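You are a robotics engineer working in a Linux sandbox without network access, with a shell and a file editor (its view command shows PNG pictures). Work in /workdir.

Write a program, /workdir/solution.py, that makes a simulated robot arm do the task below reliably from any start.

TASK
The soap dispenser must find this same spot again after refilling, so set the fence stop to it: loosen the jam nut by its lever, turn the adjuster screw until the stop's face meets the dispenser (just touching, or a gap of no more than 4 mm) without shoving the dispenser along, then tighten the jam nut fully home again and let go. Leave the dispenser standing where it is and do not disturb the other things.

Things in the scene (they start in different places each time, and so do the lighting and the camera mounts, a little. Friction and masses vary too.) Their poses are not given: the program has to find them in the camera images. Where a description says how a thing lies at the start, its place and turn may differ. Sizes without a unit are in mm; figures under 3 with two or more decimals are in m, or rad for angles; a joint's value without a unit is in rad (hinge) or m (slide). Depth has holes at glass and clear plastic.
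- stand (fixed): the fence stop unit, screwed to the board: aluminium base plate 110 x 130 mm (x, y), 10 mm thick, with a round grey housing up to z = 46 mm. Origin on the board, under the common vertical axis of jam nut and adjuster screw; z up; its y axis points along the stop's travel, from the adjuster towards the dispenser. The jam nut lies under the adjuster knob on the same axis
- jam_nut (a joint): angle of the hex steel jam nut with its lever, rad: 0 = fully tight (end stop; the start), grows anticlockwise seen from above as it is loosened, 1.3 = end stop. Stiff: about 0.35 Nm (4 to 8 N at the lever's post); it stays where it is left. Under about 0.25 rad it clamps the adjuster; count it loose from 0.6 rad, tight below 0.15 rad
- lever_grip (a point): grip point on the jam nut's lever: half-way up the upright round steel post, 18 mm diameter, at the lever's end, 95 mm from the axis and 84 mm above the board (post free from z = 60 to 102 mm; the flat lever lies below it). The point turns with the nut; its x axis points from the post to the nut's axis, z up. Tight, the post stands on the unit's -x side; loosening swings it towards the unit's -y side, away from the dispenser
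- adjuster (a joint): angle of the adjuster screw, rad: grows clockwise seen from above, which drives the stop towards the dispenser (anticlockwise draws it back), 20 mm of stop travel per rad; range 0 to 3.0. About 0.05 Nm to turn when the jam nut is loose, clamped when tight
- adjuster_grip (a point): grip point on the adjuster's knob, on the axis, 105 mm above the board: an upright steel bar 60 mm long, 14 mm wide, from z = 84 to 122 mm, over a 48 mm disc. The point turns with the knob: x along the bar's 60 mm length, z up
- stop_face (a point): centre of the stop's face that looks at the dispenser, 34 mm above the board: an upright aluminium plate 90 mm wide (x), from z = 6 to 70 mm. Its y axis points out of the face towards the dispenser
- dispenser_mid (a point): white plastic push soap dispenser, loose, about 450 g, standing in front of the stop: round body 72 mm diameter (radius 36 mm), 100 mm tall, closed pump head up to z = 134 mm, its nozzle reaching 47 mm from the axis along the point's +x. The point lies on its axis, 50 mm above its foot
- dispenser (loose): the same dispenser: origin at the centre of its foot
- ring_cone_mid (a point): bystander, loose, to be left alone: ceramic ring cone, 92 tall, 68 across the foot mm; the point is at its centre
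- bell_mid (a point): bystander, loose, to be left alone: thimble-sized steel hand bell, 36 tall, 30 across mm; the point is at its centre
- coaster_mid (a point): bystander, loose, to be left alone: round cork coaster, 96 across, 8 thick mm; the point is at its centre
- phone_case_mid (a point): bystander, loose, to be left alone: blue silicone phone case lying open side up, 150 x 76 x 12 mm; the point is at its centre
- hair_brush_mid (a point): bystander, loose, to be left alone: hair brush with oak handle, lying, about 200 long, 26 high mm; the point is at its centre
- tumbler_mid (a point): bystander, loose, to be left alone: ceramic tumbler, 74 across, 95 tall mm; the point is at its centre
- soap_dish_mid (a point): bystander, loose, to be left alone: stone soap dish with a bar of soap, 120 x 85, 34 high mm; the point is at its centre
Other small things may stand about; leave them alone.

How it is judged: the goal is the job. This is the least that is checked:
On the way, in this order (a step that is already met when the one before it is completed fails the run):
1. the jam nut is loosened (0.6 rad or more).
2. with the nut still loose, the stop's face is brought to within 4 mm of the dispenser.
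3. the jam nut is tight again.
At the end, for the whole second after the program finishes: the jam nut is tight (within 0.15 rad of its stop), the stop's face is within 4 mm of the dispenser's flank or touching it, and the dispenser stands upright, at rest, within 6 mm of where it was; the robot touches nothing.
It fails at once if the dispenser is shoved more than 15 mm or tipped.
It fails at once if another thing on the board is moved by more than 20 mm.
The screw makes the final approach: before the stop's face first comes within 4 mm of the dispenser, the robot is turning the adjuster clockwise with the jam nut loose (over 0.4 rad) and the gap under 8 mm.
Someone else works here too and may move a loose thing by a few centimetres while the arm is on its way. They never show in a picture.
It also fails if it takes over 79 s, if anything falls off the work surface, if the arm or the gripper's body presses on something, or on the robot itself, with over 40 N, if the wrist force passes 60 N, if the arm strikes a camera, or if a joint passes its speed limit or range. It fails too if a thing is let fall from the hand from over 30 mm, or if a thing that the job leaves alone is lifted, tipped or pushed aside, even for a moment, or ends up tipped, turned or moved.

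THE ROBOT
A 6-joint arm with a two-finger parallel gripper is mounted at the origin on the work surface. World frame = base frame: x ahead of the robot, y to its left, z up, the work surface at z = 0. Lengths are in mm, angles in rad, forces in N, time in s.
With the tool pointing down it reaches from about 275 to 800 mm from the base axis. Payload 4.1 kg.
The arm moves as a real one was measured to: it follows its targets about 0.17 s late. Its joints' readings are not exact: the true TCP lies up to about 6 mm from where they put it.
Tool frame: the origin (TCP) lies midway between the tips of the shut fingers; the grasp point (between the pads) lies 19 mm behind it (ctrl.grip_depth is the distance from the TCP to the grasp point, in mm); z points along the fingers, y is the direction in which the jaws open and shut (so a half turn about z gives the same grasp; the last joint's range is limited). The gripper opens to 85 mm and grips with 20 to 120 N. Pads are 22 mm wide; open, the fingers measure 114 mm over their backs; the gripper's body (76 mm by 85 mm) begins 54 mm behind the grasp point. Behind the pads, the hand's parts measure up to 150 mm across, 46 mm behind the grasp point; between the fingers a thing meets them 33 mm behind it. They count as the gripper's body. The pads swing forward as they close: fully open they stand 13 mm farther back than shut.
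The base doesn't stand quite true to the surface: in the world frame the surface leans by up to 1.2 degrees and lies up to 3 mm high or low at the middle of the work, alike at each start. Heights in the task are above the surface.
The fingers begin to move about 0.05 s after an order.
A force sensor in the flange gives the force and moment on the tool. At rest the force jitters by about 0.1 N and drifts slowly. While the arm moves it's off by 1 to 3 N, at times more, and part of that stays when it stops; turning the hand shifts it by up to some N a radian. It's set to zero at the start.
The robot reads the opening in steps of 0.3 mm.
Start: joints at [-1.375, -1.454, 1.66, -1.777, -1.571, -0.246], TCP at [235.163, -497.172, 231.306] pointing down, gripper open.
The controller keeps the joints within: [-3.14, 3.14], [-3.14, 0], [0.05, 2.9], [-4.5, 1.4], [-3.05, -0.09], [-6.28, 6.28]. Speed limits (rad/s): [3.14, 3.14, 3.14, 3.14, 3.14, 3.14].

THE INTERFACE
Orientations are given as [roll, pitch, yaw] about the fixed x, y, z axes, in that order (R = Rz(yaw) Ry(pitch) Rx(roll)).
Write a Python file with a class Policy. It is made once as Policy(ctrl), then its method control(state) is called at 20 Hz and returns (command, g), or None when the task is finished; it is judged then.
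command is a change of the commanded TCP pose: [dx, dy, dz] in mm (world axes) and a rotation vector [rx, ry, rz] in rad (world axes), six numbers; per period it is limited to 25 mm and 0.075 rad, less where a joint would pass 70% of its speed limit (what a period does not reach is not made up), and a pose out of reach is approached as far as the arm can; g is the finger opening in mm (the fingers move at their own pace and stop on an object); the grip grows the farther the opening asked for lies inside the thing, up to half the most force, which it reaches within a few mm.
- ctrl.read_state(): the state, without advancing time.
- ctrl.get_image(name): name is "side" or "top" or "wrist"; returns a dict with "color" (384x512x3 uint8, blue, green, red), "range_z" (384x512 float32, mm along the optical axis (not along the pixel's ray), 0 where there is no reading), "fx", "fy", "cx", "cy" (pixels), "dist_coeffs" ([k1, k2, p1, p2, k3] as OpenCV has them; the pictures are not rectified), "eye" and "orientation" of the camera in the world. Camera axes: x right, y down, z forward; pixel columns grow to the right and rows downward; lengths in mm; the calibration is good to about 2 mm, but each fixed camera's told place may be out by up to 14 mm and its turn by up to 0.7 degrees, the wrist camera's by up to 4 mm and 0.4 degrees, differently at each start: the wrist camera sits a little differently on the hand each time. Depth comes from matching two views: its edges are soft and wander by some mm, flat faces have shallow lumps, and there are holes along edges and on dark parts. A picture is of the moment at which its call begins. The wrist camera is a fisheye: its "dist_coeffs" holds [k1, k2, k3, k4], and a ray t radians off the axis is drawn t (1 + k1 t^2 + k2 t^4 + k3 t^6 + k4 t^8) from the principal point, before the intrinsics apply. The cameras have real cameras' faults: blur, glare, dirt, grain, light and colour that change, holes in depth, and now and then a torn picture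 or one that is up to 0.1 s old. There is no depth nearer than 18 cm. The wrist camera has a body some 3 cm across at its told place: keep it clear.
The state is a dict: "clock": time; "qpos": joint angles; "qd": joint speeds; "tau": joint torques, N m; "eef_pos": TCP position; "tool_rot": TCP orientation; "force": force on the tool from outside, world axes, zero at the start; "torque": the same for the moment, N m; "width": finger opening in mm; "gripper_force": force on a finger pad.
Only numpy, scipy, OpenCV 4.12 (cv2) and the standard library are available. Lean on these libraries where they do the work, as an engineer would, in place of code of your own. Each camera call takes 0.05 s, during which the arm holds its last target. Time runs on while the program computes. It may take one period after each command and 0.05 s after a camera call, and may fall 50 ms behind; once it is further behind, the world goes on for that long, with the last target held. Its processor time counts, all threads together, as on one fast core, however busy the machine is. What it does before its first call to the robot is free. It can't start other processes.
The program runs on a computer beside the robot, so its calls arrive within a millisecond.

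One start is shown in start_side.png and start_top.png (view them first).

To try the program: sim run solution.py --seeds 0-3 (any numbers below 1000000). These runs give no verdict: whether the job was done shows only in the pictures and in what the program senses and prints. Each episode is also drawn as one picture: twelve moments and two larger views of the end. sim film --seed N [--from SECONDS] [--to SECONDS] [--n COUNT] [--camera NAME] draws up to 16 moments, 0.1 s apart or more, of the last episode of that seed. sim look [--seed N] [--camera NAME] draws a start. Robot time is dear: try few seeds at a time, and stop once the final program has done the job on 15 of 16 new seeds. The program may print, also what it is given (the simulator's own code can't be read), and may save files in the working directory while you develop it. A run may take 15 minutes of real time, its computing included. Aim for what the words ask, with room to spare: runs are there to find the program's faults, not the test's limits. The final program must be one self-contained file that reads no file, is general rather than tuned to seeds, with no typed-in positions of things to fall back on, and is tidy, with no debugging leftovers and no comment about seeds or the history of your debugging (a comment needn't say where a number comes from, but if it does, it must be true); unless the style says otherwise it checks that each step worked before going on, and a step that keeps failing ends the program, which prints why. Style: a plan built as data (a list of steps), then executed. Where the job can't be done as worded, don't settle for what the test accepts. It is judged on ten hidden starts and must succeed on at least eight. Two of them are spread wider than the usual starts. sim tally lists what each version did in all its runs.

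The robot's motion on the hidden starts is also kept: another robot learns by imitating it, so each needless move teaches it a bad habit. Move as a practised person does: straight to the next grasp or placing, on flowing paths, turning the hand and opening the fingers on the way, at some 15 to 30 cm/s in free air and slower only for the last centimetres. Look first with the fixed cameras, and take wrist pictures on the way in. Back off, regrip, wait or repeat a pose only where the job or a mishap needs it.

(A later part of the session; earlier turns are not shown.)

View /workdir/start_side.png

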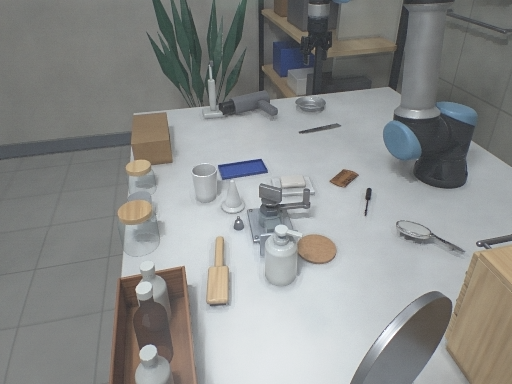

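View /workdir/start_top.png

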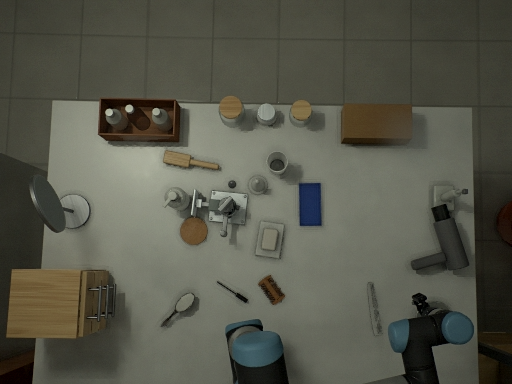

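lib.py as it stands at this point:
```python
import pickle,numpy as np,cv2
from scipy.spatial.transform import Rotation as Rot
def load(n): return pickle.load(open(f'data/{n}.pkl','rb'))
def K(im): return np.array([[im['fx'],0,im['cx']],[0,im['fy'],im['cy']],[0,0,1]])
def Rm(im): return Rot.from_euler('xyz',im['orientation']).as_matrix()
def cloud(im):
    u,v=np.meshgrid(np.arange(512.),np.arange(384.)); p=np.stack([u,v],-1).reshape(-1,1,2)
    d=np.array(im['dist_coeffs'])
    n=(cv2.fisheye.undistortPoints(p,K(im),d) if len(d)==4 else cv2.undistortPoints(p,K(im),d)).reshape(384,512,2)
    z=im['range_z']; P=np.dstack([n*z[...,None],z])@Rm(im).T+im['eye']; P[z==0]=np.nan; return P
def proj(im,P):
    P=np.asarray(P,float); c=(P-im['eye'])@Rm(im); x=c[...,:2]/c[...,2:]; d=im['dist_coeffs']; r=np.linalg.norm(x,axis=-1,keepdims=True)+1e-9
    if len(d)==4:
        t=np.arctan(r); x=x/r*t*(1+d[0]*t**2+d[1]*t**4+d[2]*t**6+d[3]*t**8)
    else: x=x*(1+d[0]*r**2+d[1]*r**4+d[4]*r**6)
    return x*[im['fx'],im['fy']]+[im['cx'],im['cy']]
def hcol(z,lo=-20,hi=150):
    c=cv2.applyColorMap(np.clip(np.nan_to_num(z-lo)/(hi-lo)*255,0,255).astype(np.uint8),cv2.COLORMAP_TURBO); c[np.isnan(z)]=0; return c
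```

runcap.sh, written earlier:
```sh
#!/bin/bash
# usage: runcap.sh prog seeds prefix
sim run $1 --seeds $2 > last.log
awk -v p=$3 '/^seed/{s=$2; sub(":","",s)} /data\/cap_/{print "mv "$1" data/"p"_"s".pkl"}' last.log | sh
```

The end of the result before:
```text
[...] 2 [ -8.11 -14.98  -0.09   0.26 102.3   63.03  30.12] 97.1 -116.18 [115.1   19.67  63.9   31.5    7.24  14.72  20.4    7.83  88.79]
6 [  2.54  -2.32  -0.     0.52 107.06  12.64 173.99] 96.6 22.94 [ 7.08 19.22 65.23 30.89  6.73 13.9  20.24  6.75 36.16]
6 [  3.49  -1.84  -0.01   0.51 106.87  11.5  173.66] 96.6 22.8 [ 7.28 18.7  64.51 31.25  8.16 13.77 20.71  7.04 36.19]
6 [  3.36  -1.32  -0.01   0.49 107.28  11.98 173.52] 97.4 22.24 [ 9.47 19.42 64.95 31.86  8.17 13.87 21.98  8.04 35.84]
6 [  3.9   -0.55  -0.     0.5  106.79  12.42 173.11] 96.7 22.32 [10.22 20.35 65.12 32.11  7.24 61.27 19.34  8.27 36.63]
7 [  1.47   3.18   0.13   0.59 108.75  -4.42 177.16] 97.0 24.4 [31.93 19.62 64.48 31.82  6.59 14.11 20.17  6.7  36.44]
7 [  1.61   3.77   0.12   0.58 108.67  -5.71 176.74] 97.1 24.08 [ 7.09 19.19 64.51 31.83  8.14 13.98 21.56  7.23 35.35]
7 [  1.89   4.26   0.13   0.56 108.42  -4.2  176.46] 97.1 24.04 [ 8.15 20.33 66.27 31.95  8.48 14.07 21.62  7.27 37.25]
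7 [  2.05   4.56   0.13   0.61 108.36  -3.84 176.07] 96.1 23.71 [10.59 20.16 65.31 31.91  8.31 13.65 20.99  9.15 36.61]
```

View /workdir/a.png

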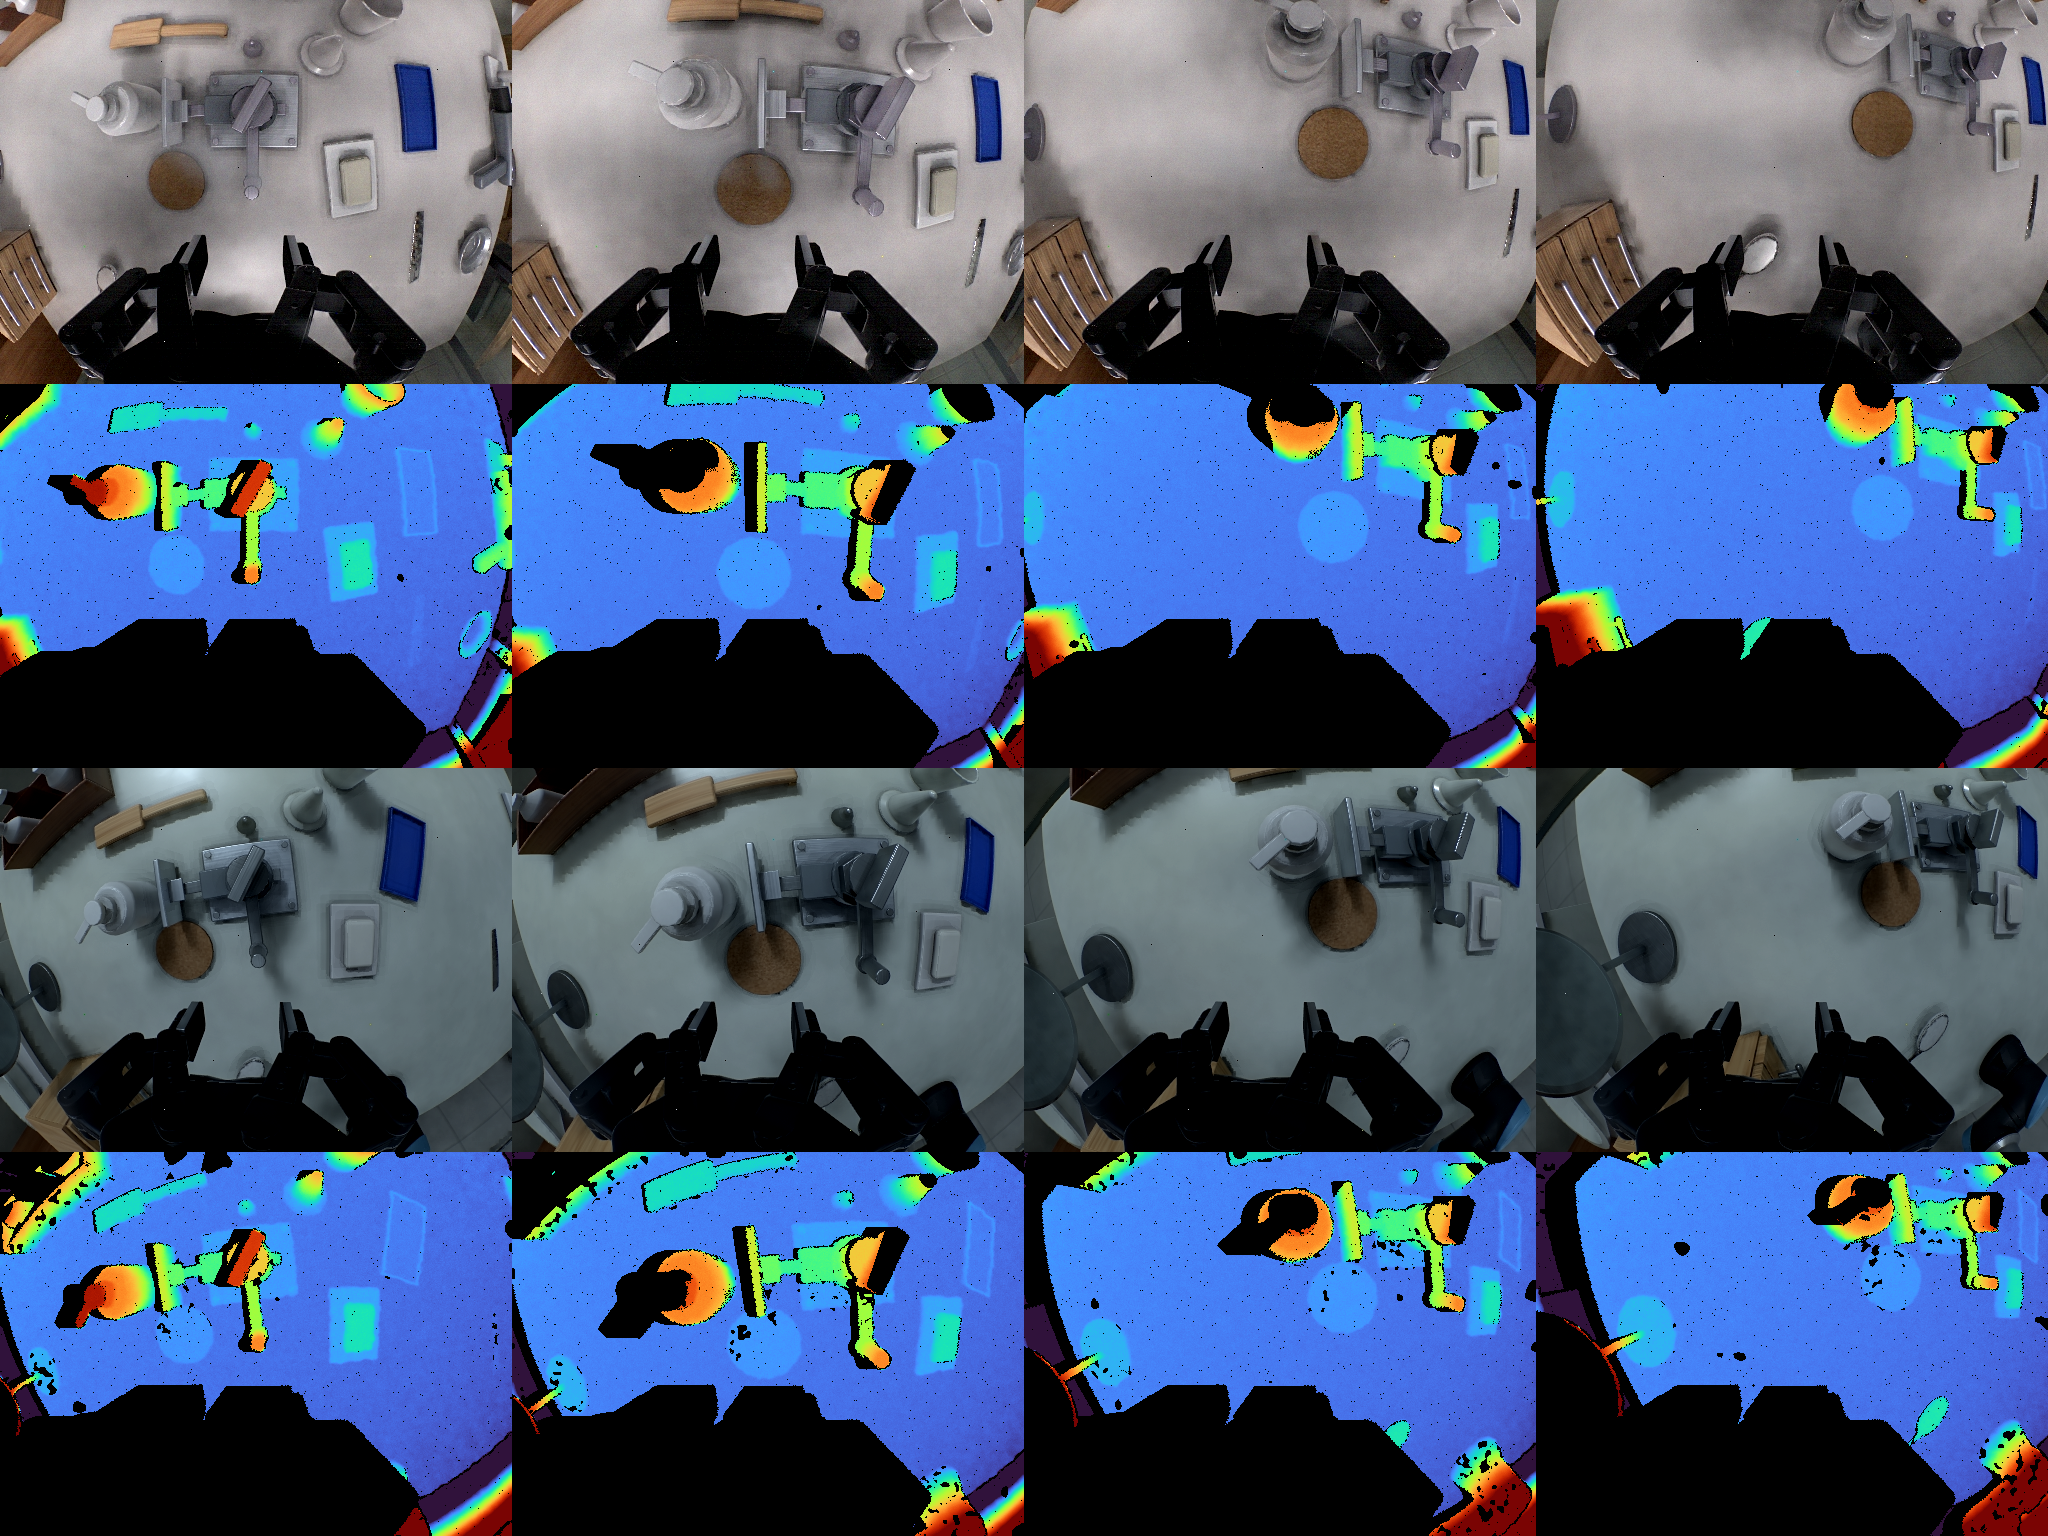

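```bash
cd /workdir; cat > fing.py <<'E'
from lib import *
T=[]
def show(st,im):
    R=Rot.from_euler('xyz',st['tool_rot']).as_matrix(); w=st['width']/2
    c=cv2.resize(im['color'][215:300,150:340],None,fx=3.3,fy=3.3,interpolation=cv2.INTER_CUBIC); c=(255*(c/255.)**.6).astype(np.uint8)
    z0=-13 if w>40 else -3.5
    for x in(-11,11):
      for y in(-w,w):
        for z in(z0,z0-37):
            u=(proj(im,R@[x,y,z]+st['eef_pos'])-[150,215]+.5)*3.3; cv2.circle(c,tuple(u.astype(int)),2,(0,0,255),-1)
    T.append(c)
for s in range(12): d=load(f's_{s}'); show(d['st'],d['wrist'][0])
for s in(0,1,2): show(*load(f'w_{s}')[1][0])
cv2.imwrite('a.png',np.vstack([np.hstack(T[i:i+3]) for i in range(0,15,3)]))
E
python3 fing.py
```

View /workdir/a.png

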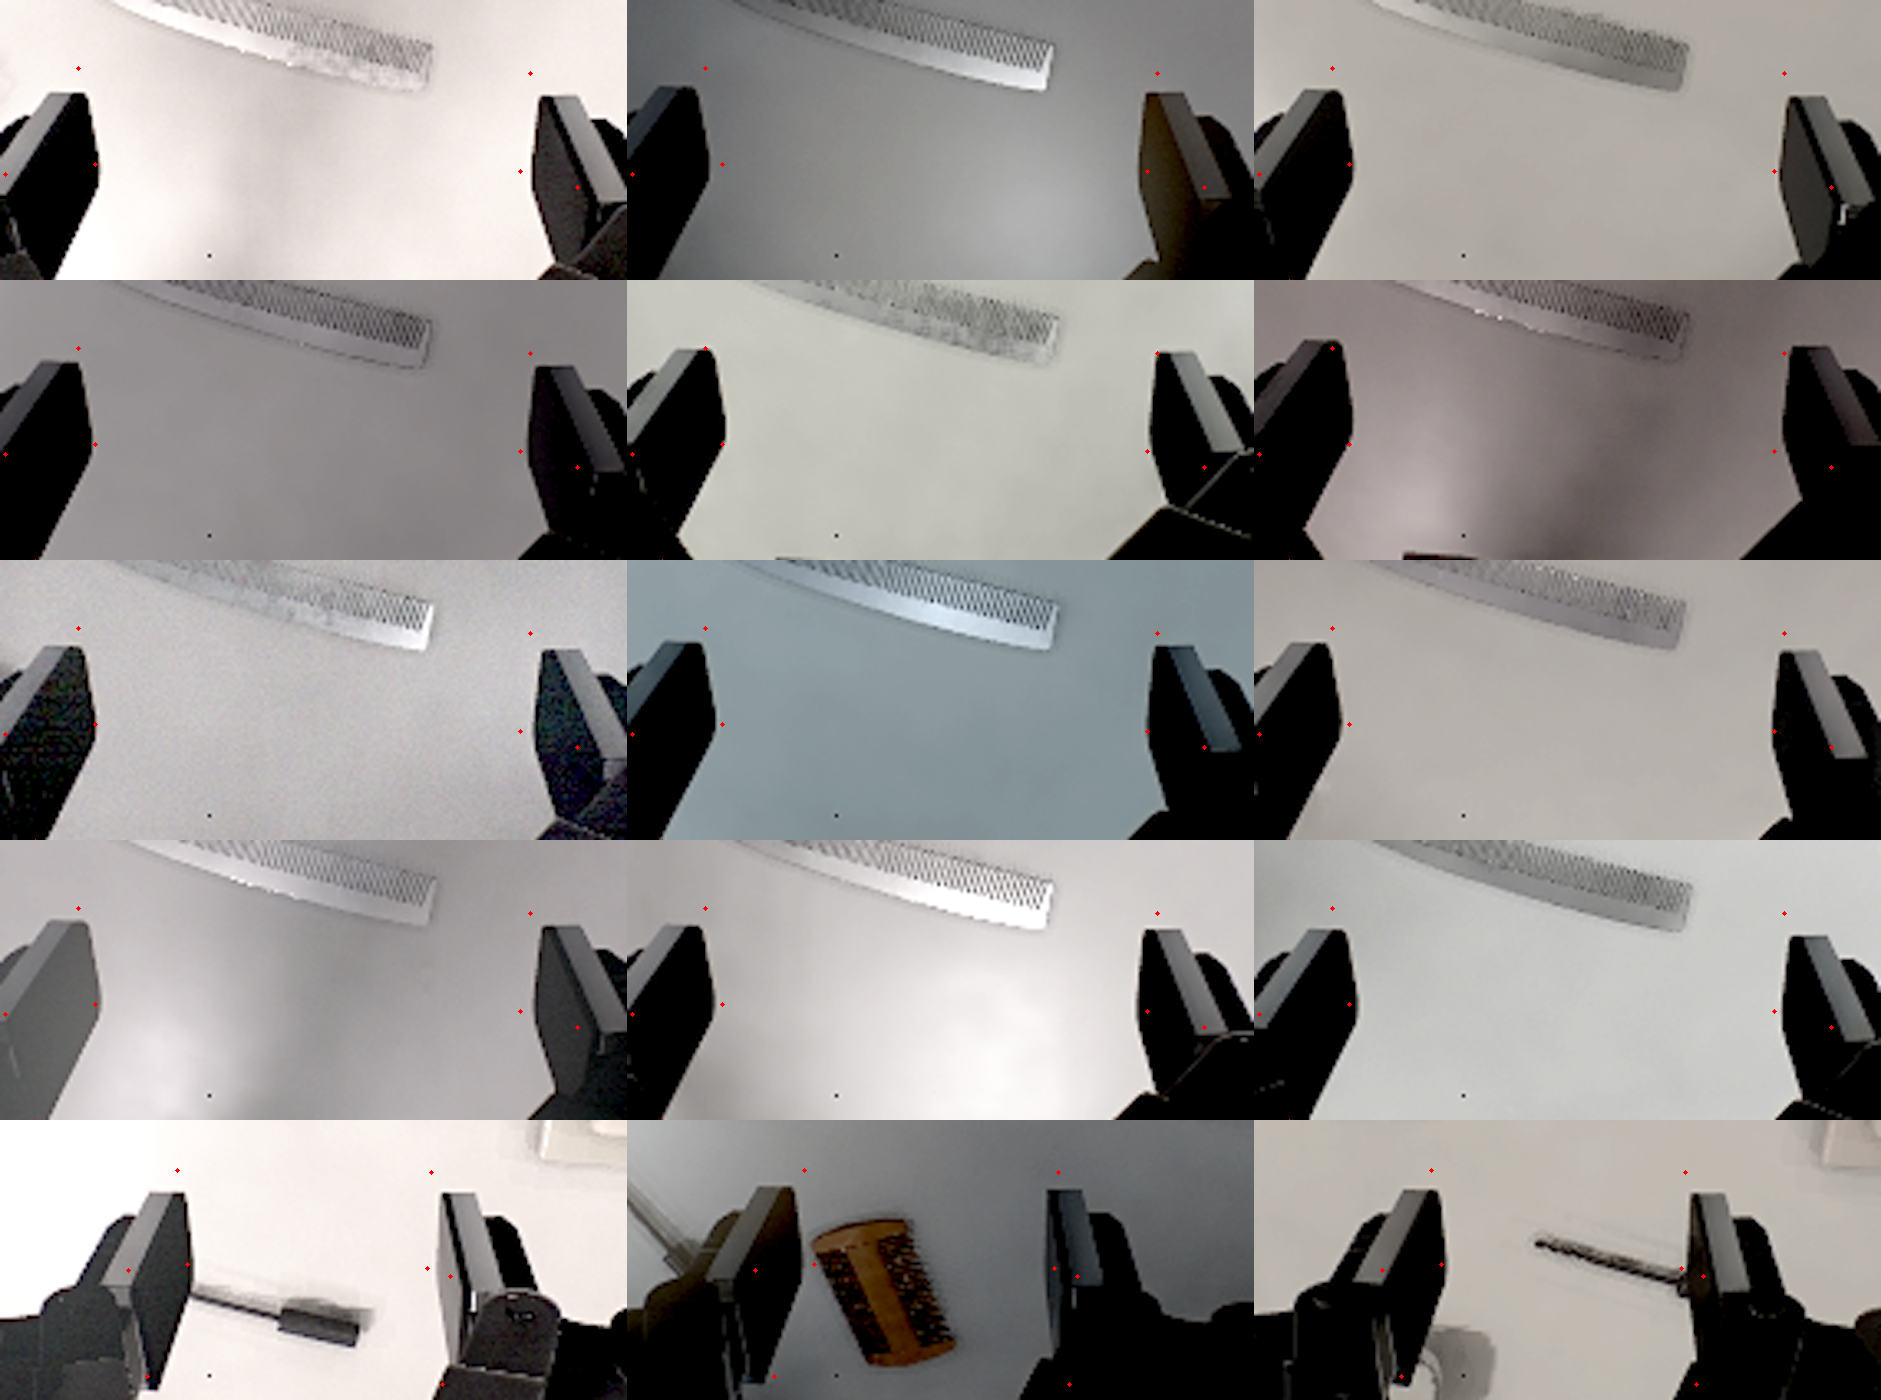

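```bash
cd /workdir; cat > solution.py <<'E'
"""Set a fence stop to a soap dispenser: loosen the jam nut, turn the screw, tighten again.

The fixed cameras find the unit roughly. On the way in, a solid model of it is fitted to the
wrist camera's depth, which gives its pose, both joint angles and the gap to the dispenser.
The job is the list PLAN at the end of the file. Units: mm, rad, N, s.
"""
from collections import Counter, namedtuple
from dataclasses import dataclass

import cv2
import numpy as np
from scipy.ndimage import map_coordinates
from scipy.optimize import least_squares
from scipy.spatial.distance import cdist
from scipy.spatial.transform import Rotation

# The unit and the dispenser.
LEVER_LENGTH = 95.0
POST_WIDTH = 18.0
BAR_WIDTH = 14.0
PITCH = 20.0              # stop travel per rad of the screw
SCREW_RANGE = (0.0, 3.0)
FACE_AT_ZERO = 105.0      # axis to the stop's face with the screw at 0
PLATE_THICKNESS = 8.0
DISPENSER_RADIUS = 36.0

# What the job aims for.
NUT_OPEN = 0.8
NUT_LOOSE = 0.65
NUT_TIGHT = 0.07
GAP_AIM = 1.5
GAP_MAX = 3.2
SEATING_FORCE = 7.0       # rise over the nut's friction that marks its end stop

# The hand. Heights are of the TCP above the board.
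POST_Z = 70.0
KNOB_Z = 93.0
CROSS_Z = 155.0           # clears the knob, and keeps the unit within the depth range
LOOK_Z = 215.0
OPENING = 44.0
SQUEEZE = 4.0
PAD_HALF_WIDTH = 11.0
OPEN_TIP_Z = -15.0        # finger tips in the tool frame when fully open

# Motion.
PERIOD = 0.05
LAG = 0.2
SPEED = 210.0             # mean speed of a free move
TURN_RATE = 0.95          # mean turning rate of a free move
MAX_SHIFT, MAX_TURN = 24.0, 0.074
FORCE_LIMIT = 32.0
ATTEMPTS = 3


class StepFailed(Exception):
    """A step's check did not hold; the message says why."""


def wrap(angle, period=2 * np.pi):
    return (angle + period / 2) % period - period / 2


def turn2(angle):
    c, s = np.cos(angle), np.sin(angle)
    return np.array([[c, -s], [s, c]])


def rotation(rpy):
    return Rotation.from_euler("xyz", rpy).as_matrix()


def attitude(pose):
    """Rotation of a pose [x, y, z, lean about x, lean about y, yaw]."""
    return Rotation.from_rotvec([pose[3], pose[4], 0]) * Rotation.from_rotvec([0, 0, pose[5]])


def compose(pose, offset, yaw):
    """The pose that lies at `offset` in the frame of `pose`, turned further by `yaw`."""
    return np.r_[pose[:3] + attitude(pose).apply(offset), pose[3:5], pose[5] + yaw]


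# ---------------------------------------------------------------- cameras

class Camera:
    """One camera, giving pictures and world point clouds."""

    def __init__(self, ctrl, name):
        self.ctrl, self.name, self.rays = ctrl, name, None

    def picture(self):
        image = self.ctrl.get_image(self.name)
        if self.rays is None:
            rows, cols = image["range_z"].shape
            pixels = np.dstack(np.meshgrid(np.arange(cols), np.arange(rows))).astype(np.float32)
            lens = cv2.fisheye if len(image["dist_coeffs"]) == 4 else cv2
            flat = lens.undistortPoints(pixels.reshape(-1, 1, 2), *intrinsics(image))
            self.rays = np.c_[flat[:, 0], np.ones(rows * cols)]
        return image

    def cloud(self):
        image = self.picture()
        depth = image["range_z"].ravel()
        points = (self.rays * depth[:, None])[depth > 0]
        return points @ rotation(image["orientation"]).T + image["eye"]


def intrinsics(image):
    matrix = np.array([[image["fx"], 0, image["cx"]], [0, image["fy"], image["cy"]], [0, 0, 1]])
    return matrix, np.asarray(image["dist_coeffs"], float)


def mount_error(image, state):
    """How far off the wrist camera sees things (tool frame), from the open fingers' outline."""
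    half, step = state["width"] / 2, 0.8
    on_pad, off_pad = [], []
    for side in (-1, 1):
        for x in np.linspace(-8, 8, 6):
            on_pad.append([x, side * (half + step), OPEN_TIP_Z])
            off_pad.append([x, side * (half - step), OPEN_TIP_Z])
        for y in np.linspace(1, 5, 4):
            on_pad.append([PAD_HALF_WIDTH - step, side * (half + y), OPEN_TIP_Z])
            off_pad.append([PAD_HALF_WIDTH + step, side * (half + y), OPEN_TIP_Z])
    span = np.arange(-7, 7.1, 0.35)
    shifts = np.array([[x, y, 0] for x in span for y in span])
    tool = (shifts[:, None, None] + np.array([on_pad, off_pad])).reshape(-1, 3)
    world = tool @ rotation(state["tool_rot"]).T + state["eef_pos"]
    seen = (world - image["eye"]) @ rotation(image["orientation"])
    pixels = cv2.fisheye.distortPoints((seen[:, :2] / seen[:, 2:])[None], *intrinsics(image))[0]
    grey = map_coordinates(image["color"].mean(2), pixels.T[::-1], order=1)
    grey = grey.reshape(len(shifts), 2, -1)
    contrast = (grey[:, 1] - grey[:, 0]).mean(1)
    if contrast.max() <= 0.3 * grey.mean():
        return np.zeros(3)
    return np.average(shifts, axis=0, weights=np.maximum(contrast - 0.9 * contrast.max(), 0))


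def fit_board(points, centre):
    """Pose of the board's surface at `centre`, with yaw 0."""
    low = thin(points[abs(points[:, 2]) < 45], 4000)
    if len(low) < 200:
        raise StepFailed("the board does not show in the depth picture")
    basis = np.c_[low[:, :2] - centre, np.ones(len(low))]
    plane = np.array([0, 0, np.median(low[:, 2])])
    for _ in range(5):
        error = abs(low[:, 2] - basis @ plane)
        keep = error <= 2 * np.median(error)
        plane = np.linalg.lstsq(basis[keep], low[keep, 2], rcond=None)[0]
    return np.array([*centre, plane[2], plane[1], -plane[0], 0])


def to_frame(points, pose):
    return (points - pose[:3]) @ attitude(pose).as_matrix()


def thin(points, count):
    return points[np.linspace(0, len(points) - 1, min(count, len(points))).astype(int)]


# ---------------------------------------------------------------- rough search

# Heights (x, y, z) on and around the unit with its nut tight: knob, lever, guide, low ground.
RELIEF = np.array(
    [(0, 0, 115), (8, 0, 110), (-8, 0, 110), (0, 8, 105), (0, -8, 105)]
    + [(-45, 0, 60), (-55, 0, 60), (-65, 0, 60), (-75, 0, 60), (-93, 0, 90), (-97, 0, 90)]
    + [(0, 45, 38), (0, 55, 38), (0, 65, 38)]
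    + [(x, y, 8) for x, y in [(-50, 45), (-50, -45), (50, 45), (50, -45), (0, -60), (55, 0),
                              (-90, 35), (-90, -35), (-125, 0)]], float)
RELIEF_MISMATCH = 15.0    # mean height error at which a place no longer resembles the unit


def match_relief(points, reach, yaws, cell=5.0):
    """Best placings of RELIEF among levelled points, as rows of (error, x, y, yaw)."""
    points = points[(abs(points[:, :2]).max(1) < reach) & (points[:, 2] < 300)]
    middle = int((reach + 140) / cell)
    heights = np.full((2 * middle + 1,) * 2, -np.inf)
    np.maximum.at(heights, tuple(np.rint(points[:, :2].T / cell).astype(int) + middle), points[:, 2])
    knob_high = ((heights > 78) & (heights < 145)).astype(np.uint8)
    places = np.argwhere(cv2.dilate(knob_high, np.ones((3, 3))))
    found = []
    for yaw in yaws:
        probes = np.rint(RELIEF[:, :2] @ turn2(yaw).T / cell).astype(int)
        seen = heights[places[:, :1] + probes[:, 0], places[:, 1:] + probes[:, 1]]
        error = np.where(np.isinf(seen), 22, np.minimum(abs(seen - RELIEF[:, 2]), 40)).mean(1)
        found.append(np.c_[error, (places - middle) * cell, np.full(len(places), yaw)][error < 22])
    found = np.vstack(found)
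    return found[np.argsort(found[:, 0])[:300]]


def locate_unit(clouds):
    """Rough pose of the unit from two fixed cameras: where they agree, or where one is sure."""
    guesses = []
    for points in clouds:
        radius = np.hypot(points[:, 0], points[:, 1])
        points = points[(radius > 200) & (radius < 900)]
        points[:, 2] = to_frame(points, fit_board(points, np.zeros(2)))[:, 2]
        guesses.append(match_relief(points, 900, np.arange(-np.pi, np.pi, 0.1)))
    first, second = guesses
    yaw_gap = wrap(second[None, :, 3] - first[:, None, 3])
    i, j = np.nonzero((cdist(first[:, 1:3], second[:, 1:3]) < 60) & (abs(yaw_gap) < 0.35))
    agreed = np.c_[(first[i, :3] + second[j, :3]) / 2, first[i, 3] + yaw_gap[i, j] / 2]
    alone = np.vstack(guesses)
    alone[:, 0] = (alone[:, 0] + RELIEF_MISMATCH) / 2
    options = np.vstack([agreed, alone])
    if not len(options) or options[:, 0].min() > RELIEF_MISMATCH:
        raise StepFailed("the fixed cameras show nothing like the fence stop")
    _, x, y, yaw = options[options[:, 0].argmin()]
    return np.array([x, y, 0, 0, 0, yaw])


# ---------------------------------------------------------------- close measurement

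@dataclass
class Unit:
    """The fence stop's pose and joint angles, and the dispenser's (x, y) in its frame."""
    pose: np.ndarray
    nut: float = 0.0
    screw: float = None
    dispenser: np.ndarray = None

    @property
    def gap(self):
        return self.dispenser[1] - DISPENSER_RADIUS - FACE_AT_ZERO - PITCH * self.screw

    def post(self, nut, z):
        return compose(self.pose, [*(turn2(nut) @ [-LEVER_LENGTH, 0]), z], nut)

    def knob(self, screw, z):
        return compose(self.pose, [0, 0, z], np.pi - screw)


def solid(*sides):
    """Signed distance to a box or a cylinder, given the distances beyond its sides."""
    sides = np.array(sides)
    return np.sqrt((np.maximum(sides, 0) ** 2).sum(0)) + np.minimum(sides.max(0), 0)


def part_distances(params, points):
    """Signed distances of points to the unit's parts, for params (x, y, yaw, nut, screw)."""
    yaw, nut, screw = params[2:]
    flat = (points[:, :2] - params[:2]) @ turn2(yaw)
    (x, y), z = flat.T, points[:, 2]
    lever_x, lever_y = (flat @ turn2(nut)).T
    bar_x, bar_y = (flat @ turn2(-screw)).T
    radius, x = np.hypot(x, y), abs(x)
    past_face = y - FACE_AT_ZERO - PITCH * screw
    behind = -past_face - PLATE_THICKNESS
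    return {
        "housing": solid(radius - 31.5, z - 46),
        "guide": solid(x - 19.5, abs(y - 32) - 32.5, z - 43),
        "rod": solid(x - 7.5, abs(behind - 75) - 75, abs(z - 34) - 6),
        "boss": solid(x - 14.5, abs(behind - 10) - 11, abs(z - 34) - 14),
        "plate": solid(x - 45, np.maximum(past_face, behind), z - 70),
        "nut": solid(radius - 25, z - 60),
        "lever": solid(abs(lever_x + 60) - 35, abs(lever_y) - 7.2, abs(z - 55) - 5),
        "post": solid(np.hypot(lever_x + LEVER_LENGTH, lever_y) - POST_WIDTH / 2, abs(z - 76) - 26),
        "disc": solid(radius - 24, abs(z - 80) - 4),
        "bar": solid(abs(bar_x) - 30, abs(bar_y) - BAR_WIDTH / 2, abs(z - 103) - 19),
    }


def unit_distance(params, points):
    return np.min(list(part_distances(params, points).values()), axis=0)


def scan_joint(params, index, values, points):
    """The one of `values` for params[index] that suits the points best."""
    trials = np.tile(params, (len(values), 1))
    trials[:, index] = values
    return values[np.argmin([np.minimum(abs(unit_distance(t, points)), 6).sum() for t in trials])]


def fit_unit(cloud, prior):
    """Measure the unit in a wrist cloud, starting from what is known of it."""
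    cloud = cloud[np.hypot(*(cloud[:, :2] - prior.pose[:2]).T) < 280]
    frame = compose(fit_board(cloud, prior.pose[:2]), np.zeros(3), prior.pose[5])
    points = to_frame(cloud, frame)
    if prior.screw is None:
        found = match_relief(thin(points, 30000), 190, np.arange(-0.4, 0.41, 0.05))
        if not len(found):
            raise StepFailed("the wrist camera does not see the unit")
        _, x, y, yaw = np.median(found[:9], axis=0)
        frame = compose(frame, [x, y, 0], yaw)
    cloud = cloud[points[:, 2] > 15]
    points = to_frame(cloud, frame)
    x, y, z = points.T
    core = (abs(x) < 42) & (abs(y - 10) < 55)
    sweep = (np.hypot(x, y) < 115) & (x < 0) & (y < 25) & (z > 48)
    track = (abs(x) < 55) & (y > 65) & (y < 170) & (z < 74)
    if (core | sweep).sum() < 150 or track.sum() < 50:
        raise StepFailed("too little of the unit shows in the wrist picture")

    def refine(start, sample, scale, rounds):
        def residuals(params):
            return np.r_[unit_distance(params, sample), 0.05 * (params - start)]
        return least_squares(residuals, start, loss="cauchy", f_scale=scale, max_nfev=rounds,
                             x_scale=[3, 3, 0.03, 0.03, 0.15], ftol=1e-3).x

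    sample = thin(points[core | sweep | track], 1800)
    params = np.array([0, 0, 0, prior.nut, prior.screw or 0.0])
    params[4] = scan_joint(params, 4, np.linspace(*SCREW_RANGE, 25), thin(sample, 400))
    params = refine(params, thin(sample, 500), 3.0, 6)
    params = refine(params, sample, 0.8, 8)
    hits = {name: (abs(d) < 1.5).sum() for name, d in part_distances(params, sample).items()}
    misfit = np.median(abs(unit_distance(params, thin(points[core | sweep], 500))))
    if misfit > 1.2 or hits["plate"] < 30 or hits["lever"] + hits["post"] < 20:
        raise StepFailed("the unit's model does not fit the wrist picture")
    pose = compose(frame, [*params[:2], 0], params[2])
    return Unit(pose, params[3], params[4], fit_dispenser(to_frame(cloud, pose), params[4]))


def fit_dispenser(points, screw):
    """Centre of the dispenser's round flank in the unit's frame, or None if it is not seen."""
    face = FACE_AT_ZERO + PITCH * screw
    x, y, z = points.T
    flank = thin(points[(abs(x) < 95) & (y > face + 1.5) & (z < 86)], 800)[:, :2]
    if len(flank) < 60:
        return None
    centres = np.mgrid[-60:61:3, face + 30:face + 110:2].reshape(2, -1).T
    votes = (abs(cdist(centres, thin(flank, 200)) - DISPENSER_RADIUS) < 2).sum(1)
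    fit = least_squares(lambda c: np.hypot(*(flank - c).T) - DISPENSER_RADIUS,
                        centres[votes.argmax()], loss="cauchy", f_scale=0.7, ftol=1e-4)
    arc = flank[abs(fit.fun) < 1.5]
    return fit.x if len(arc) >= 60 and np.hypot(*arc.std(0)) > 8 else None


# ---------------------------------------------------------------- motion

class Arm:
    """Commands the hand as a sum of overlapping eased strokes, so that its moves flow together.

    Methods that take time are generators yielding one command per period.
    """

    def __init__(self, ctrl):
        self.state = ctrl.read_state()
        self.goal = np.r_[self.state["eef_pos"], 0, 0, self.state["tool_rot"][2]]
        self.sent = self.goal.copy()
        self.strokes = []
        self.opening = self.state["width"]
        self.time, self.clock = 0.0, self.state["clock"]
        self.force_zero = np.zeros(3)

    @property
    def force(self):
        return self.state["force"] - self.force_zero

    def zero_force(self):
        self.force_zero = np.array(self.state["force"])

    def follow(self, path, duration, delay=0.0):
        """Add the displacement along path(0..1) to whatever is already under way."""
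        self.goal = self.goal + path(1.0) - path(0.0)
        self.strokes.append((path, self.time + delay, duration))

    def shift(self, change, duration, delay=0.0):
        change = np.array(change, float)
        self.follow(lambda s: s * change, duration, delay)

    def way_to(self, pose, symmetry=np.pi):
        """Change from the present goal to `pose`, turning the short way."""
        change = pose - self.goal
        change[5] = wrap(change[5], symmetry)
        return change

    def halt(self):
        self.strokes, self.goal = [], self.sent.copy()

    def give_way(self, axes):
        """Yield a little to side forces along the hand's chosen (x, y) axes."""
        heading = turn2(self.sent[5])
        load = self.force[:2] @ heading * axes
        excess = load - np.clip(load, -3, 3)
        self.goal[:2] += heading @ np.clip(0.008 * excess, -0.25, 0.25)

    def tick(self):
        self.time += np.clip(self.state["clock"] - self.clock, PERIOD, 1.5 * PERIOD)
        self.clock = self.state["clock"]
        self.strokes = [s for s in self.strokes if self.time < s[1] + s[2]]
        change = self.goal - self.sent
        for path, start, duration in self.strokes:
            t = max(self.time - start, 0) / duration
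            change += path(t * t * (3 - 2 * t)) - path(1.0)
        change[:3] /= max(1, np.linalg.norm(change[:3]) / MAX_SHIFT)
        change[3:] /= max(1, np.linalg.norm(change[3:]) / MAX_TURN)
        turn = (attitude(self.sent + change) * attitude(self.sent).inv()).as_rotvec()
        self.sent = self.sent + change
        return np.r_[change[:3], turn], self.opening

    def run(self, duration=None, soft=(0, 0), until=None, limit=FORCE_LIMIT):
        """Move on for `duration`, or else to the strokes' end; True if `until` came first."""
        if duration is None:
            duration = max([s[1] + s[2] - self.time for s in self.strokes], default=0)
        end = self.time + duration
        while self.time < end - 1e-6:
            self.give_way(soft)
            yield self.tick()
            if np.linalg.norm(self.force) > limit:
                raise StepFailed(f"the hand meets a force of {np.linalg.norm(self.force):.0f} N")
            if until and until():
                return True
        return False


# ---------------------------------------------------------------- the job's steps

LEVEL = np.array([1, 1, 0, 1, 1, 0])
UP = np.array([0, 0, 1, 0, 0, 0])
YAW = np.array([0, 0, 0, 0, 0, 1])


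class Job:
    """The actions that the plan is made of. Each checks its result or raises StepFailed."""

    def __init__(self, ctrl):
        self.ctrl = ctrl
        self.arm = Arm(ctrl)
        self.fixed = [Camera(ctrl, "top"), Camera(ctrl, "side")]
        self.wrist = Camera(ctrl, "wrist")
        self.mount = mount_error(self.wrist.picture(), self.arm.state)
        self.unit = None

    def look(self):
        error = rotation(self.arm.state["tool_rot"]) @ self.mount
        return fit_unit(self.wrist.cloud() - error, self.unit)

    def measure(self, with_gap=False):
        """Measure while the arm moves on, taking another picture if one is of no use."""
        for _ in range(ATTEMPTS):
            try:
                seen = self.look()
                if seen.dispenser is not None or not with_gap:
                    return seen
                reason = "the dispenser is not seen in front of the stop"
            except StepFailed as failure:
                reason = str(failure)
            yield self.arm.tick()
        raise StepFailed(reason)

    def rise(self, height=CROSS_Z):
        """Open the fingers and start upwards as soon as they are free."""
        arm = self.arm
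        arm.halt()
        free = min(arm.state["width"] + 5, OPENING - 2)
        arm.opening = OPENING
        if not (yield from arm.run(1.5, until=lambda: arm.state["width"] > free, limit=np.inf)):
            raise StepFailed("the fingers do not open")
        arm.shift(UP * max(self.unit.pose[2] + height - arm.goal[2], 0), 0.6)

    def survey(self):
        self.unit = Unit(locate_unit([camera.cloud() for camera in self.fixed]))
        yield self.arm.tick()

    def reach_post(self):
        """Fly to the lever's post, correcting the aim from wrist pictures on the way down."""
        arm = self.arm
        arm.opening = OPENING
        way = arm.way_to(self.unit.post(self.unit.nut, LOOK_Z), 2 * np.pi)
        duration = max(np.linalg.norm(way[:3]) / SPEED, abs(way[5]) / TURN_RATE, 0.6)
        arm.shift(way, duration)
        yield from arm.run(duration - 0.3)
        arm.shift(UP * (CROSS_Z - LOOK_Z), 0.9)
        for wait, height, blend in ((0.2, CROSS_Z, 0.35), (0.3, POST_Z, 1.0), (0.3, POST_Z, 0.5)):
            yield from arm.run(wait)
            self.unit = yield from self.measure()
            way = arm.way_to(self.unit.post(self.unit.nut, height))
            arm.shift(way * (LEVEL + YAW), 0.35)
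            arm.shift(way * UP, blend)
        arm.zero_force()
        yield from arm.run(limit=15)

    def grip(self, width):
        """Close on a part fixed in place, letting it centre the hand."""
        arm = self.arm
        arm.opening = width - SQUEEZE
        yield from arm.run(1.0, until=lambda: arm.state["width"] < width + 14)
        arm.zero_force()
        held = yield from arm.run(1.5, soft=(0, 1), until=lambda: (
            arm.state["gripper_force"] > 10 and abs(arm.state["width"] - width) < 2.5
            and np.linalg.norm(arm.force[:2]) < 10))
        if not held:
            raise StepFailed(f"the fingers stand at {arm.state['width']:.1f} mm, not {width:.0f}")

    def nut_in_hand(self):
        x, y, _ = to_frame(self.arm.state["eef_pos"], self.unit.pose)
        return np.arctan2(-y, -x)

    def swing(self, start, end, duration, delay=0.0):
        unit = self.unit
        self.arm.follow(lambda s: unit.post(start + s * (end - start), POST_Z), duration, delay)

    def loosen(self):
        self.swing(self.unit.nut, NUT_OPEN, 1.2)
        try:
            yield from self.arm.run(1.2 + LAG / 2, soft=(1, 0))
        finally:
            self.unit.nut = self.nut_in_hand()
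        if self.unit.nut < NUT_LOOSE:
            raise StepFailed(f"the nut only turned to {self.unit.nut:.2f} rad")

    def reach_knob(self):
        """Hop onto the knob, measuring the gap from above it.

        The hand takes the bar by the end from which the screw's turn carries the wrist
        camera towards the dispenser.
        """
        arm, unit = self.arm, self.unit
        yield from self.rise()
        way = arm.way_to(unit.knob(unit.screw, CROSS_Z), 2 * np.pi)
        duration = max(abs(way[5]) / TURN_RATE, 1.2)
        arm.shift(way * YAW, duration)
        arm.shift(way * (LEVEL + UP), duration - 0.55, delay=0.3)
        yield from arm.run(duration - 0.2)
        seen = yield from self.measure(with_gap=True)
        unit.nut, unit.screw, unit.dispenser = seen.nut, seen.screw, seen.dispenser
        # Seen from opposite sides, what is left of the camera's mounting error cancels.
        unit.pose[[0, 1, 3, 4]] = (unit.pose + seen.pose)[[0, 1, 3, 4]] / 2
        arm.shift(arm.way_to(unit.knob(unit.screw, KNOB_Z)), 0.75)
        arm.zero_force()
        yield from arm.run(limit=15)

    def turn_screw(self):
        arm, unit = self.arm, self.unit
        turn = (unit.gap - GAP_AIM) / PITCH
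        if unit.screw + turn > SCREW_RANGE[1] + (GAP_MAX - GAP_AIM) / PITCH:
            raise StepFailed("the dispenser stands beyond the stop's travel")
        turn = min(turn, SCREW_RANGE[1] - unit.screw)
        duration = 0.5 + abs(turn) / 0.8
        start = arm.state["tool_rot"][2]
        arm.shift(-turn * YAW, duration)
        try:
            yield from arm.run(duration + LAG, soft=(1, 1))
        finally:
            unit.screw += wrap(start - arm.state["tool_rot"][2])

    def check_gap(self):
        yield from self.rise()
        yield from self.arm.run(0.6)
        seen = yield from self.measure()
        self.unit.nut, self.unit.screw = seen.nut, seen.screw
        if seen.dispenser is not None:
            self.unit.dispenser = seen.dispenser
        if self.unit.gap > GAP_MAX:
            raise StepFailed(f"a gap of {self.unit.gap:.1f} mm is left")

    def return_to_post(self):
        arm = self.arm
        way = arm.way_to(self.unit.post(self.unit.nut, POST_Z))
        duration = max(abs(way[5]) / TURN_RATE, 0.7)
        arm.shift(way * (LEVEL + YAW), duration)
        arm.shift(way * UP, 0.85, delay=duration - 0.3)
        arm.zero_force()
        yield from arm.run(limit=15)

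    def tighten(self):
        """Swing the lever back and ease it on until its end stop is felt."""
        arm = self.arm

        def resistance():
            return arm.force[:2] @ turn2(self.unit.pose[5] + self.nut_in_hand()) @ [0, -1]

        self.swing(self.unit.nut, 0.08, 1.1)
        self.swing(0.08, -0.08, 1.8, delay=0.6)
        try:
            friction = []
            for command in arm.run(1.0, soft=(1, 0)):
                yield command
                friction.append(resistance())
            seated = np.median(friction[-10:]) + SEATING_FORCE
            home = yield from arm.run(1.4 + LAG, soft=(1, 0), until=lambda: (
                resistance() > seated and self.nut_in_hand() < NUT_TIGHT))
        finally:
            self.unit.nut = max(self.nut_in_hand(), 0)
        if not home:
            raise StepFailed("the nut's end stop was not felt")

    def let_go(self):
        yield from self.rise()
        yield from self.arm.run(0.6 + LAG)
        seen = yield from self.measure()
        self.unit.nut, self.unit.screw = seen.nut, seen.screw
        if seen.nut > NUT_TIGHT:
            raise StepFailed(f"the nut stands {seen.nut:.2f} rad short of home")

    def back_off(self):
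        """After a failed step: let go and get clear of the unit."""
        if self.unit is not None:
            yield from self.rise()
            yield from self.arm.run(0.6 + LAG, limit=np.inf)
            self.arm.zero_force()


# `resume` names the step from which the plan is taken up again if this one fails.
Step = namedtuple("Step", "name action args resume")

PLAN = [
    Step("find the unit", Job.survey, (), "find the unit"),
    Step("reach the post", Job.reach_post, (), "reach the post"),
    Step("grip the post", Job.grip, (POST_WIDTH,), "reach the post"),
    Step("loosen the nut", Job.loosen, (), "reach the post"),
    Step("reach the knob", Job.reach_knob, (), "reach the knob"),
    Step("grip the knob", Job.grip, (BAR_WIDTH,), "reach the knob"),
    Step("turn the screw", Job.turn_screw, (), "reach the knob"),
    Step("check the gap", Job.check_gap, (), "reach the knob"),
    Step("return to the post", Job.return_to_post, (), "return to the post"),
    Step("grip the post again", Job.grip, (POST_WIDTH,), "return to the post"),
    Step("tighten the nut", Job.tighten, (), "return to the post"),
    Step("let go", Job.let_go, (), "return to the post"),
]


def execute(plan, job):
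    """Run the plan, yielding the robot's commands; give up on a step that keeps failing."""
    names = [step.name for step in plan]
    failures = Counter()
    index = 0
    while index < len(plan):
        step = plan[index]
        try:
            yield from step.action(job, *step.args)
            index += 1
        except StepFailed as failure:
            failures[step.name] += 1
            print(f"'{step.name}' failed: {failure}")
            yield from job.back_off()
            if failures[step.name] == ATTEMPTS:
                print(f"Giving up: '{step.name}' failed {ATTEMPTS} times.")
                return
            index = names.index(step.resume)
    print(f"Done: gap {job.unit.gap:.1f} mm, jam nut at {job.unit.nut:.2f} rad.")


class Policy:
    def __init__(self, ctrl):
        self.job = Job(ctrl)
        self.commands = execute(PLAN, self.job)

    def control(self, state):
        self.job.arm.state = state
        return next(self.commands, None)
E
cat > hook.py <<'E'

import time,pickle
np.set_printoptions(precision=3,suppress=True,linewidth=200)
LOG={'st':[],'im':[],'looks':[]}; CUR=['']
_pic=Camera.picture
def _p(s):
    im=_pic(s); LOG['im'].append((s.name,im)); return im
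Camera.picture=_p
_look=Job.look
def _l(s):
    import copy
    t=time.process_time(); st=s.arm.state; LOG['looks'].append((len(LOG['im']),st,copy.deepcopy(s.unit.__dict__),s.mount,CUR[0]))
    try: u=_look(s)
    except StepFailed as e: print('   look failed',e); raise
    print('  %-14s t%.2f z%.0f'%(CUR[0],st['clock'],st['eef_pos'][2]),u.pose[:3].round(1),u.pose[3:],'nut %.3f screw %.3f'%(u.nut,u.screw),None if u.dispenser is None else '%s gap %.2f'%(u.dispenser.round(1),u.gap),'cpu %.0f'%(1e3*(time.process_time()-t)))
    return u
Job.look=_l
def _w(st):
    def f(job,*a):
        CUR[0]=st.name
        yield from st.action(job,*a)
        if st.name=='find the unit': print('coarse',job.unit.pose,'mount',job.mount,'t',job.arm.state['clock'])
    return st._replace(action=f)
PLAN[:]=[_w(s) for s in PLAN]
_c=Policy.control
def _cc(s,st):
    r=_c(s,st); LOG['st'].append((CUR[0],st,s.job.arm.sent.copy(),s.job.arm.force.copy(),s.job.arm.opening))
    if r is None:
        pk={}
        for n,x,_,f,_ in LOG['st']: pk[n]=max(pk.get(n,0),float(np.linalg.norm(f)))
        print('peak F',[round(v) for v in pk.values()])
        f='data/cap_%d.pkl'%time.time_ns(); print(f); pickle.dump(LOG,open(f,'wb'))
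    return r
Policy.control=_cc
E
cat > dev.sh <<'E'
cat solution.py hook.py $2 > dev.py; ./runcap.sh dev.py $1 ${3:-r}; grep -v 'data/cap\|printed:' last.log
E
cat > off.py <<'E'
from lib import load
from solution import *
import time
np.set_printoptions(precision=3,suppress=True,linewidth=200)
class C:
    def get_image(s,n): return s.im[n]
c=C(); cams={n:Camera(c,n) for n in('top','side','wrist')}
for s in range(12):
    d=load(f's_{s}'); c.im={n:d[n][0] for n in cams}; t=time.time()
    m=mount_error(c.im['wrist'],d['st']); p=locate_unit([cams[n].cloud() for n in('top','side')]); print(s,m,mount_error(d['wrist'][1],d['st']),p,time.time()-t)
    if s in(0,1,2,6,7):
        u=Unit(p)
        for st,im in load(f'w_{s}')[1]:
            c.im['wrist']=im; t=time.time()
            try: u=fit_unit(cams['wrist'].cloud()-rotation(st['tool_rot'])@m,u); print('   ',u.pose,'%.3f %.3f'%(u.nut,u.screw),u.dispenser,u.dispenser is not None and round(u.gap,2),round(time.time()-t,3))
            except StepFailed as e: print(e)
E
OMP_NUM_THREADS=1 python3 off.py
```

```text
0 [-3.973  1.697  0.   ] [-3.974  1.702  0.   ] [530.    -45.      0.      0.      0.     -0.392] 0.14156699180603027
    [523.464 -40.157   4.687   0.008  -0.015  -0.385] -0.013 0.451 [  8.262 177.238] 27.23 0.047
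    [523.645 -40.421   4.638   0.008  -0.014  -0.372] -0.025 0.459 [ 10.255 177.208] 27.03 0.026
    [523.956 -39.66    4.526   0.008  -0.015  -0.389] 0.007 0.392 [  7.321 176.336] 27.49 0.027
    [523.495 -40.213   4.509   0.008  -0.015  -0.387] -0.004 0.425 [  8.09  176.861] 27.35 0.025
    [521.729 -39.138   4.599   0.003  -0.009  -0.382] -0.002 0.440 [  8.273 177.134] 27.33 0.026
    [521.487 -38.881   4.599   0.003  -0.008  -0.385] 0.001 0.432 [  8.061 176.964] 27.33 0.027
    [520.574 -40.497   4.583  -0.003  -0.012  -0.385] -0.004 0.432 [  7.753 177.122] 27.49 0.027
    [520.509 -40.578   4.597  -0.003  -0.012  -0.385] -0.006 0.431 [  7.897 177.186] 27.56 0.026
1 [-2.96  -2.186  0.   ] [-2.968 -2.182  0.   ] [557.5     2.5     0.      0.      0.      0.358] 0.0990147590637207
    [570.411  -6.109   3.457   0.003  -0.012   0.355] -0.004 0.460 [ -5.708 172.217] 22.02 0.037
    [570.242  -6.376   3.465   0.003  -0.012   0.355] -0.005 0.474 [ -5.482 172.623] 22.14 0.029
    [570.529  -6.205   3.561   0.003  -0.013   0.357] -0.004 0.454 [ -5.191 171.648] 21.56 0.029
    [570.405  -6.112   3.556   0.003  -0.012   0.355] -0.001 0.453 [ -5.395 171.495] 21.44 0.028
    [569.221  -6.088   3.834   0.001  -0.014   0.361] -0.003 0.437 [ -4.421 171.47 ] 21.74 0.03
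    [569.462  -6.077   3.844   0.001  -0.014   0.365] -0.006 0.443 [ -4.332 171.278] 21.41 0.029
    [569.397  -6.91    3.882   0.001  -0.016   0.363] 0.003 0.431 [ -4.7   172.271] 22.64 0.03
    [569.35   -7.09    3.882   0.001  -0.016   0.365] -0.003 0.454 [ -3.945 172.001] 21.92 0.03
2 [-3.786  1.296  0.   ] [-3.788  1.295  0.   ] [525.     52.5     0.      0.      0.     -0.242] 0.09413766860961914
    [515.629  40.331   1.818   0.     -0.014  -0.326] -0.006 0.288 [  3.182 175.873] 29.12 0.038
    [515.249  40.744   1.85    0.     -0.014  -0.326] 0.001 0.280 [  3.497 175.718] 29.11 0.032
    [515.586  40.255   2.03    0.     -0.014  -0.328] -0.001 0.308 [  2.878 175.792] 28.64 0.032
    [515.573  40.087   1.985   0.     -0.014  -0.328] -0.005 0.319 [  2.978 175.957] 28.58 0.031
    [515.701  41.502   1.784   0.003  -0.018  -0.324] -0.006 0.267 [  3.507 175.366] 29.03 0.031
    [515.566  41.524   1.784   0.003  -0.018  -0.325] -0.006 0.262 [  3.522 175.44 ] 29.2 0.03
    [515.189  41.48    1.768   0.006  -0.017  -0.328] -0.001 0.258 [  2.879 175.192] 29.04 0.031
    [515.298  41.51    1.772   0.006  -0.017  -0.33 ] -0.001 0.264 [  2.479 175.34 ] 29.05 0.031
3 [-1.735  0.572  0.   ] [-1.732  0.574  0.   ] [560.     12.5     0.      0.      0.      0.108] 0.09755373001098633
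4 [0.996 1.214 0.   ] [0.999 1.217 0.   ] [527.5    52.5     0.      0.      0.     -0.292] 0.10547804832458496
5 [2.632 2.951 0.   ] [2.635 2.952 0.   ] [615.     15.      0.      0.      0.     -0.192] 0.09823989868164062
6 [-2.665  1.567  0.   ] [-2.685  1.579  0.   ] [515.    -87.5     0.      0.      0.     -0.092] 0.10575556755065918
    [517.985 -91.111   5.622   0.004  -0.012  -0.094] -0.007 0.500 [ 12.521 173.818] 22.82 0.036
    [518.015 -91.238   5.661   0.004  -0.012  -0.097] -0.005 0.508 [ 12.028 173.937] 22.78 0.029
    [518.57  -90.843   5.584   0.006  -0.013  -0.104] 0.002 0.512 [ 10.931 173.765] 22.52 0.029
    [518.825 -90.936   5.554   0.005  -0.013  -0.101] -0.001 0.525 [ 10.961 173.958] 22.46 0.029
    [518.694 -90.145   5.344   0.007  -0.013  -0.105] 0.010 0.500 [ 10.872 173.405] 22.4 0.029
    [518.61  -90.201   5.345   0.007  -0.013  -0.102] 0.005 0.503 [ 11.559 173.527] 22.47 0.029
    [519.575 -89.673   5.069   0.008  -0.014  -0.094] -0.004 0.495 [ 12.332 173.196] 22.3 0.029
    [519.282 -89.749   5.066   0.008  -0.013  -0.096] -0.003 0.500 [ 12.215 173.202] 22.2 0.028
7 [-1.795 -0.518  0.   ] [-1.797 -0.518  0.   ] [557.5   125.      0.      0.      0.     -0.242] 0.09579777717590332
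    [559.079 126.622   4.573   0.005  -0.011  -0.21 ] -0.004 0.581 [ -4.088 176.965] 24.34 0.038
    [558.919 126.561   4.534   0.005  -0.011  -0.208] -0.005 0.592 [ -3.884 177.111] 24.26 0.029
    [559.273 126.833   4.744   0.007  -0.011  -0.215] -0.005 0.592 [ -5.057 176.892] 24.05 0.029
    [559.187 127.045   4.752   0.007  -0.01   -0.222] 0.006 0.585 [ -5.701 176.548] 23.85 0.029
    [559.998 127.083   4.499   0.008  -0.01   -0.215] -0.001 0.578 [ -4.604 176.892] 24.33 0.03
    [560.38  127.109   4.568   0.008  -0.011  -0.207] -0.010 0.569 [ -3.213 176.801] 24.41 0.03
    [560.119 127.303   4.424   0.008  -0.01   -0.222] 0.016 0.585 [ -5.894 176.26 ] 23.55 0.027
    [559.901 127.68    4.35    0.008  -0.01   -0.227] 0.021 0.565 [ -5.955 176.062] 23.75 0.029
8 [-2.465 -0.794  0.   ] [-2.468 -0.794  0.   ] [535.    110.      0.      0.      0.      0.258] 0.09650731086730957
9 [-1.579  2.181  0.   ] [-1.596  2.185  0.   ] [515.    -72.5     0.      0.      0.      0.308] 0.09850168228149414
10 [-2.507 -2.834  0.   ] [-2.508 -2.833  0.   ] [607.5    27.5     0.      0.      0.     -0.242] 0.10271883010864258
11 [-3.628  0.973  0.   ] [-3.627  0.968  0.   ] [565.    -60.      0.      0.      0.     -0.392] 0.09300994873046875
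```

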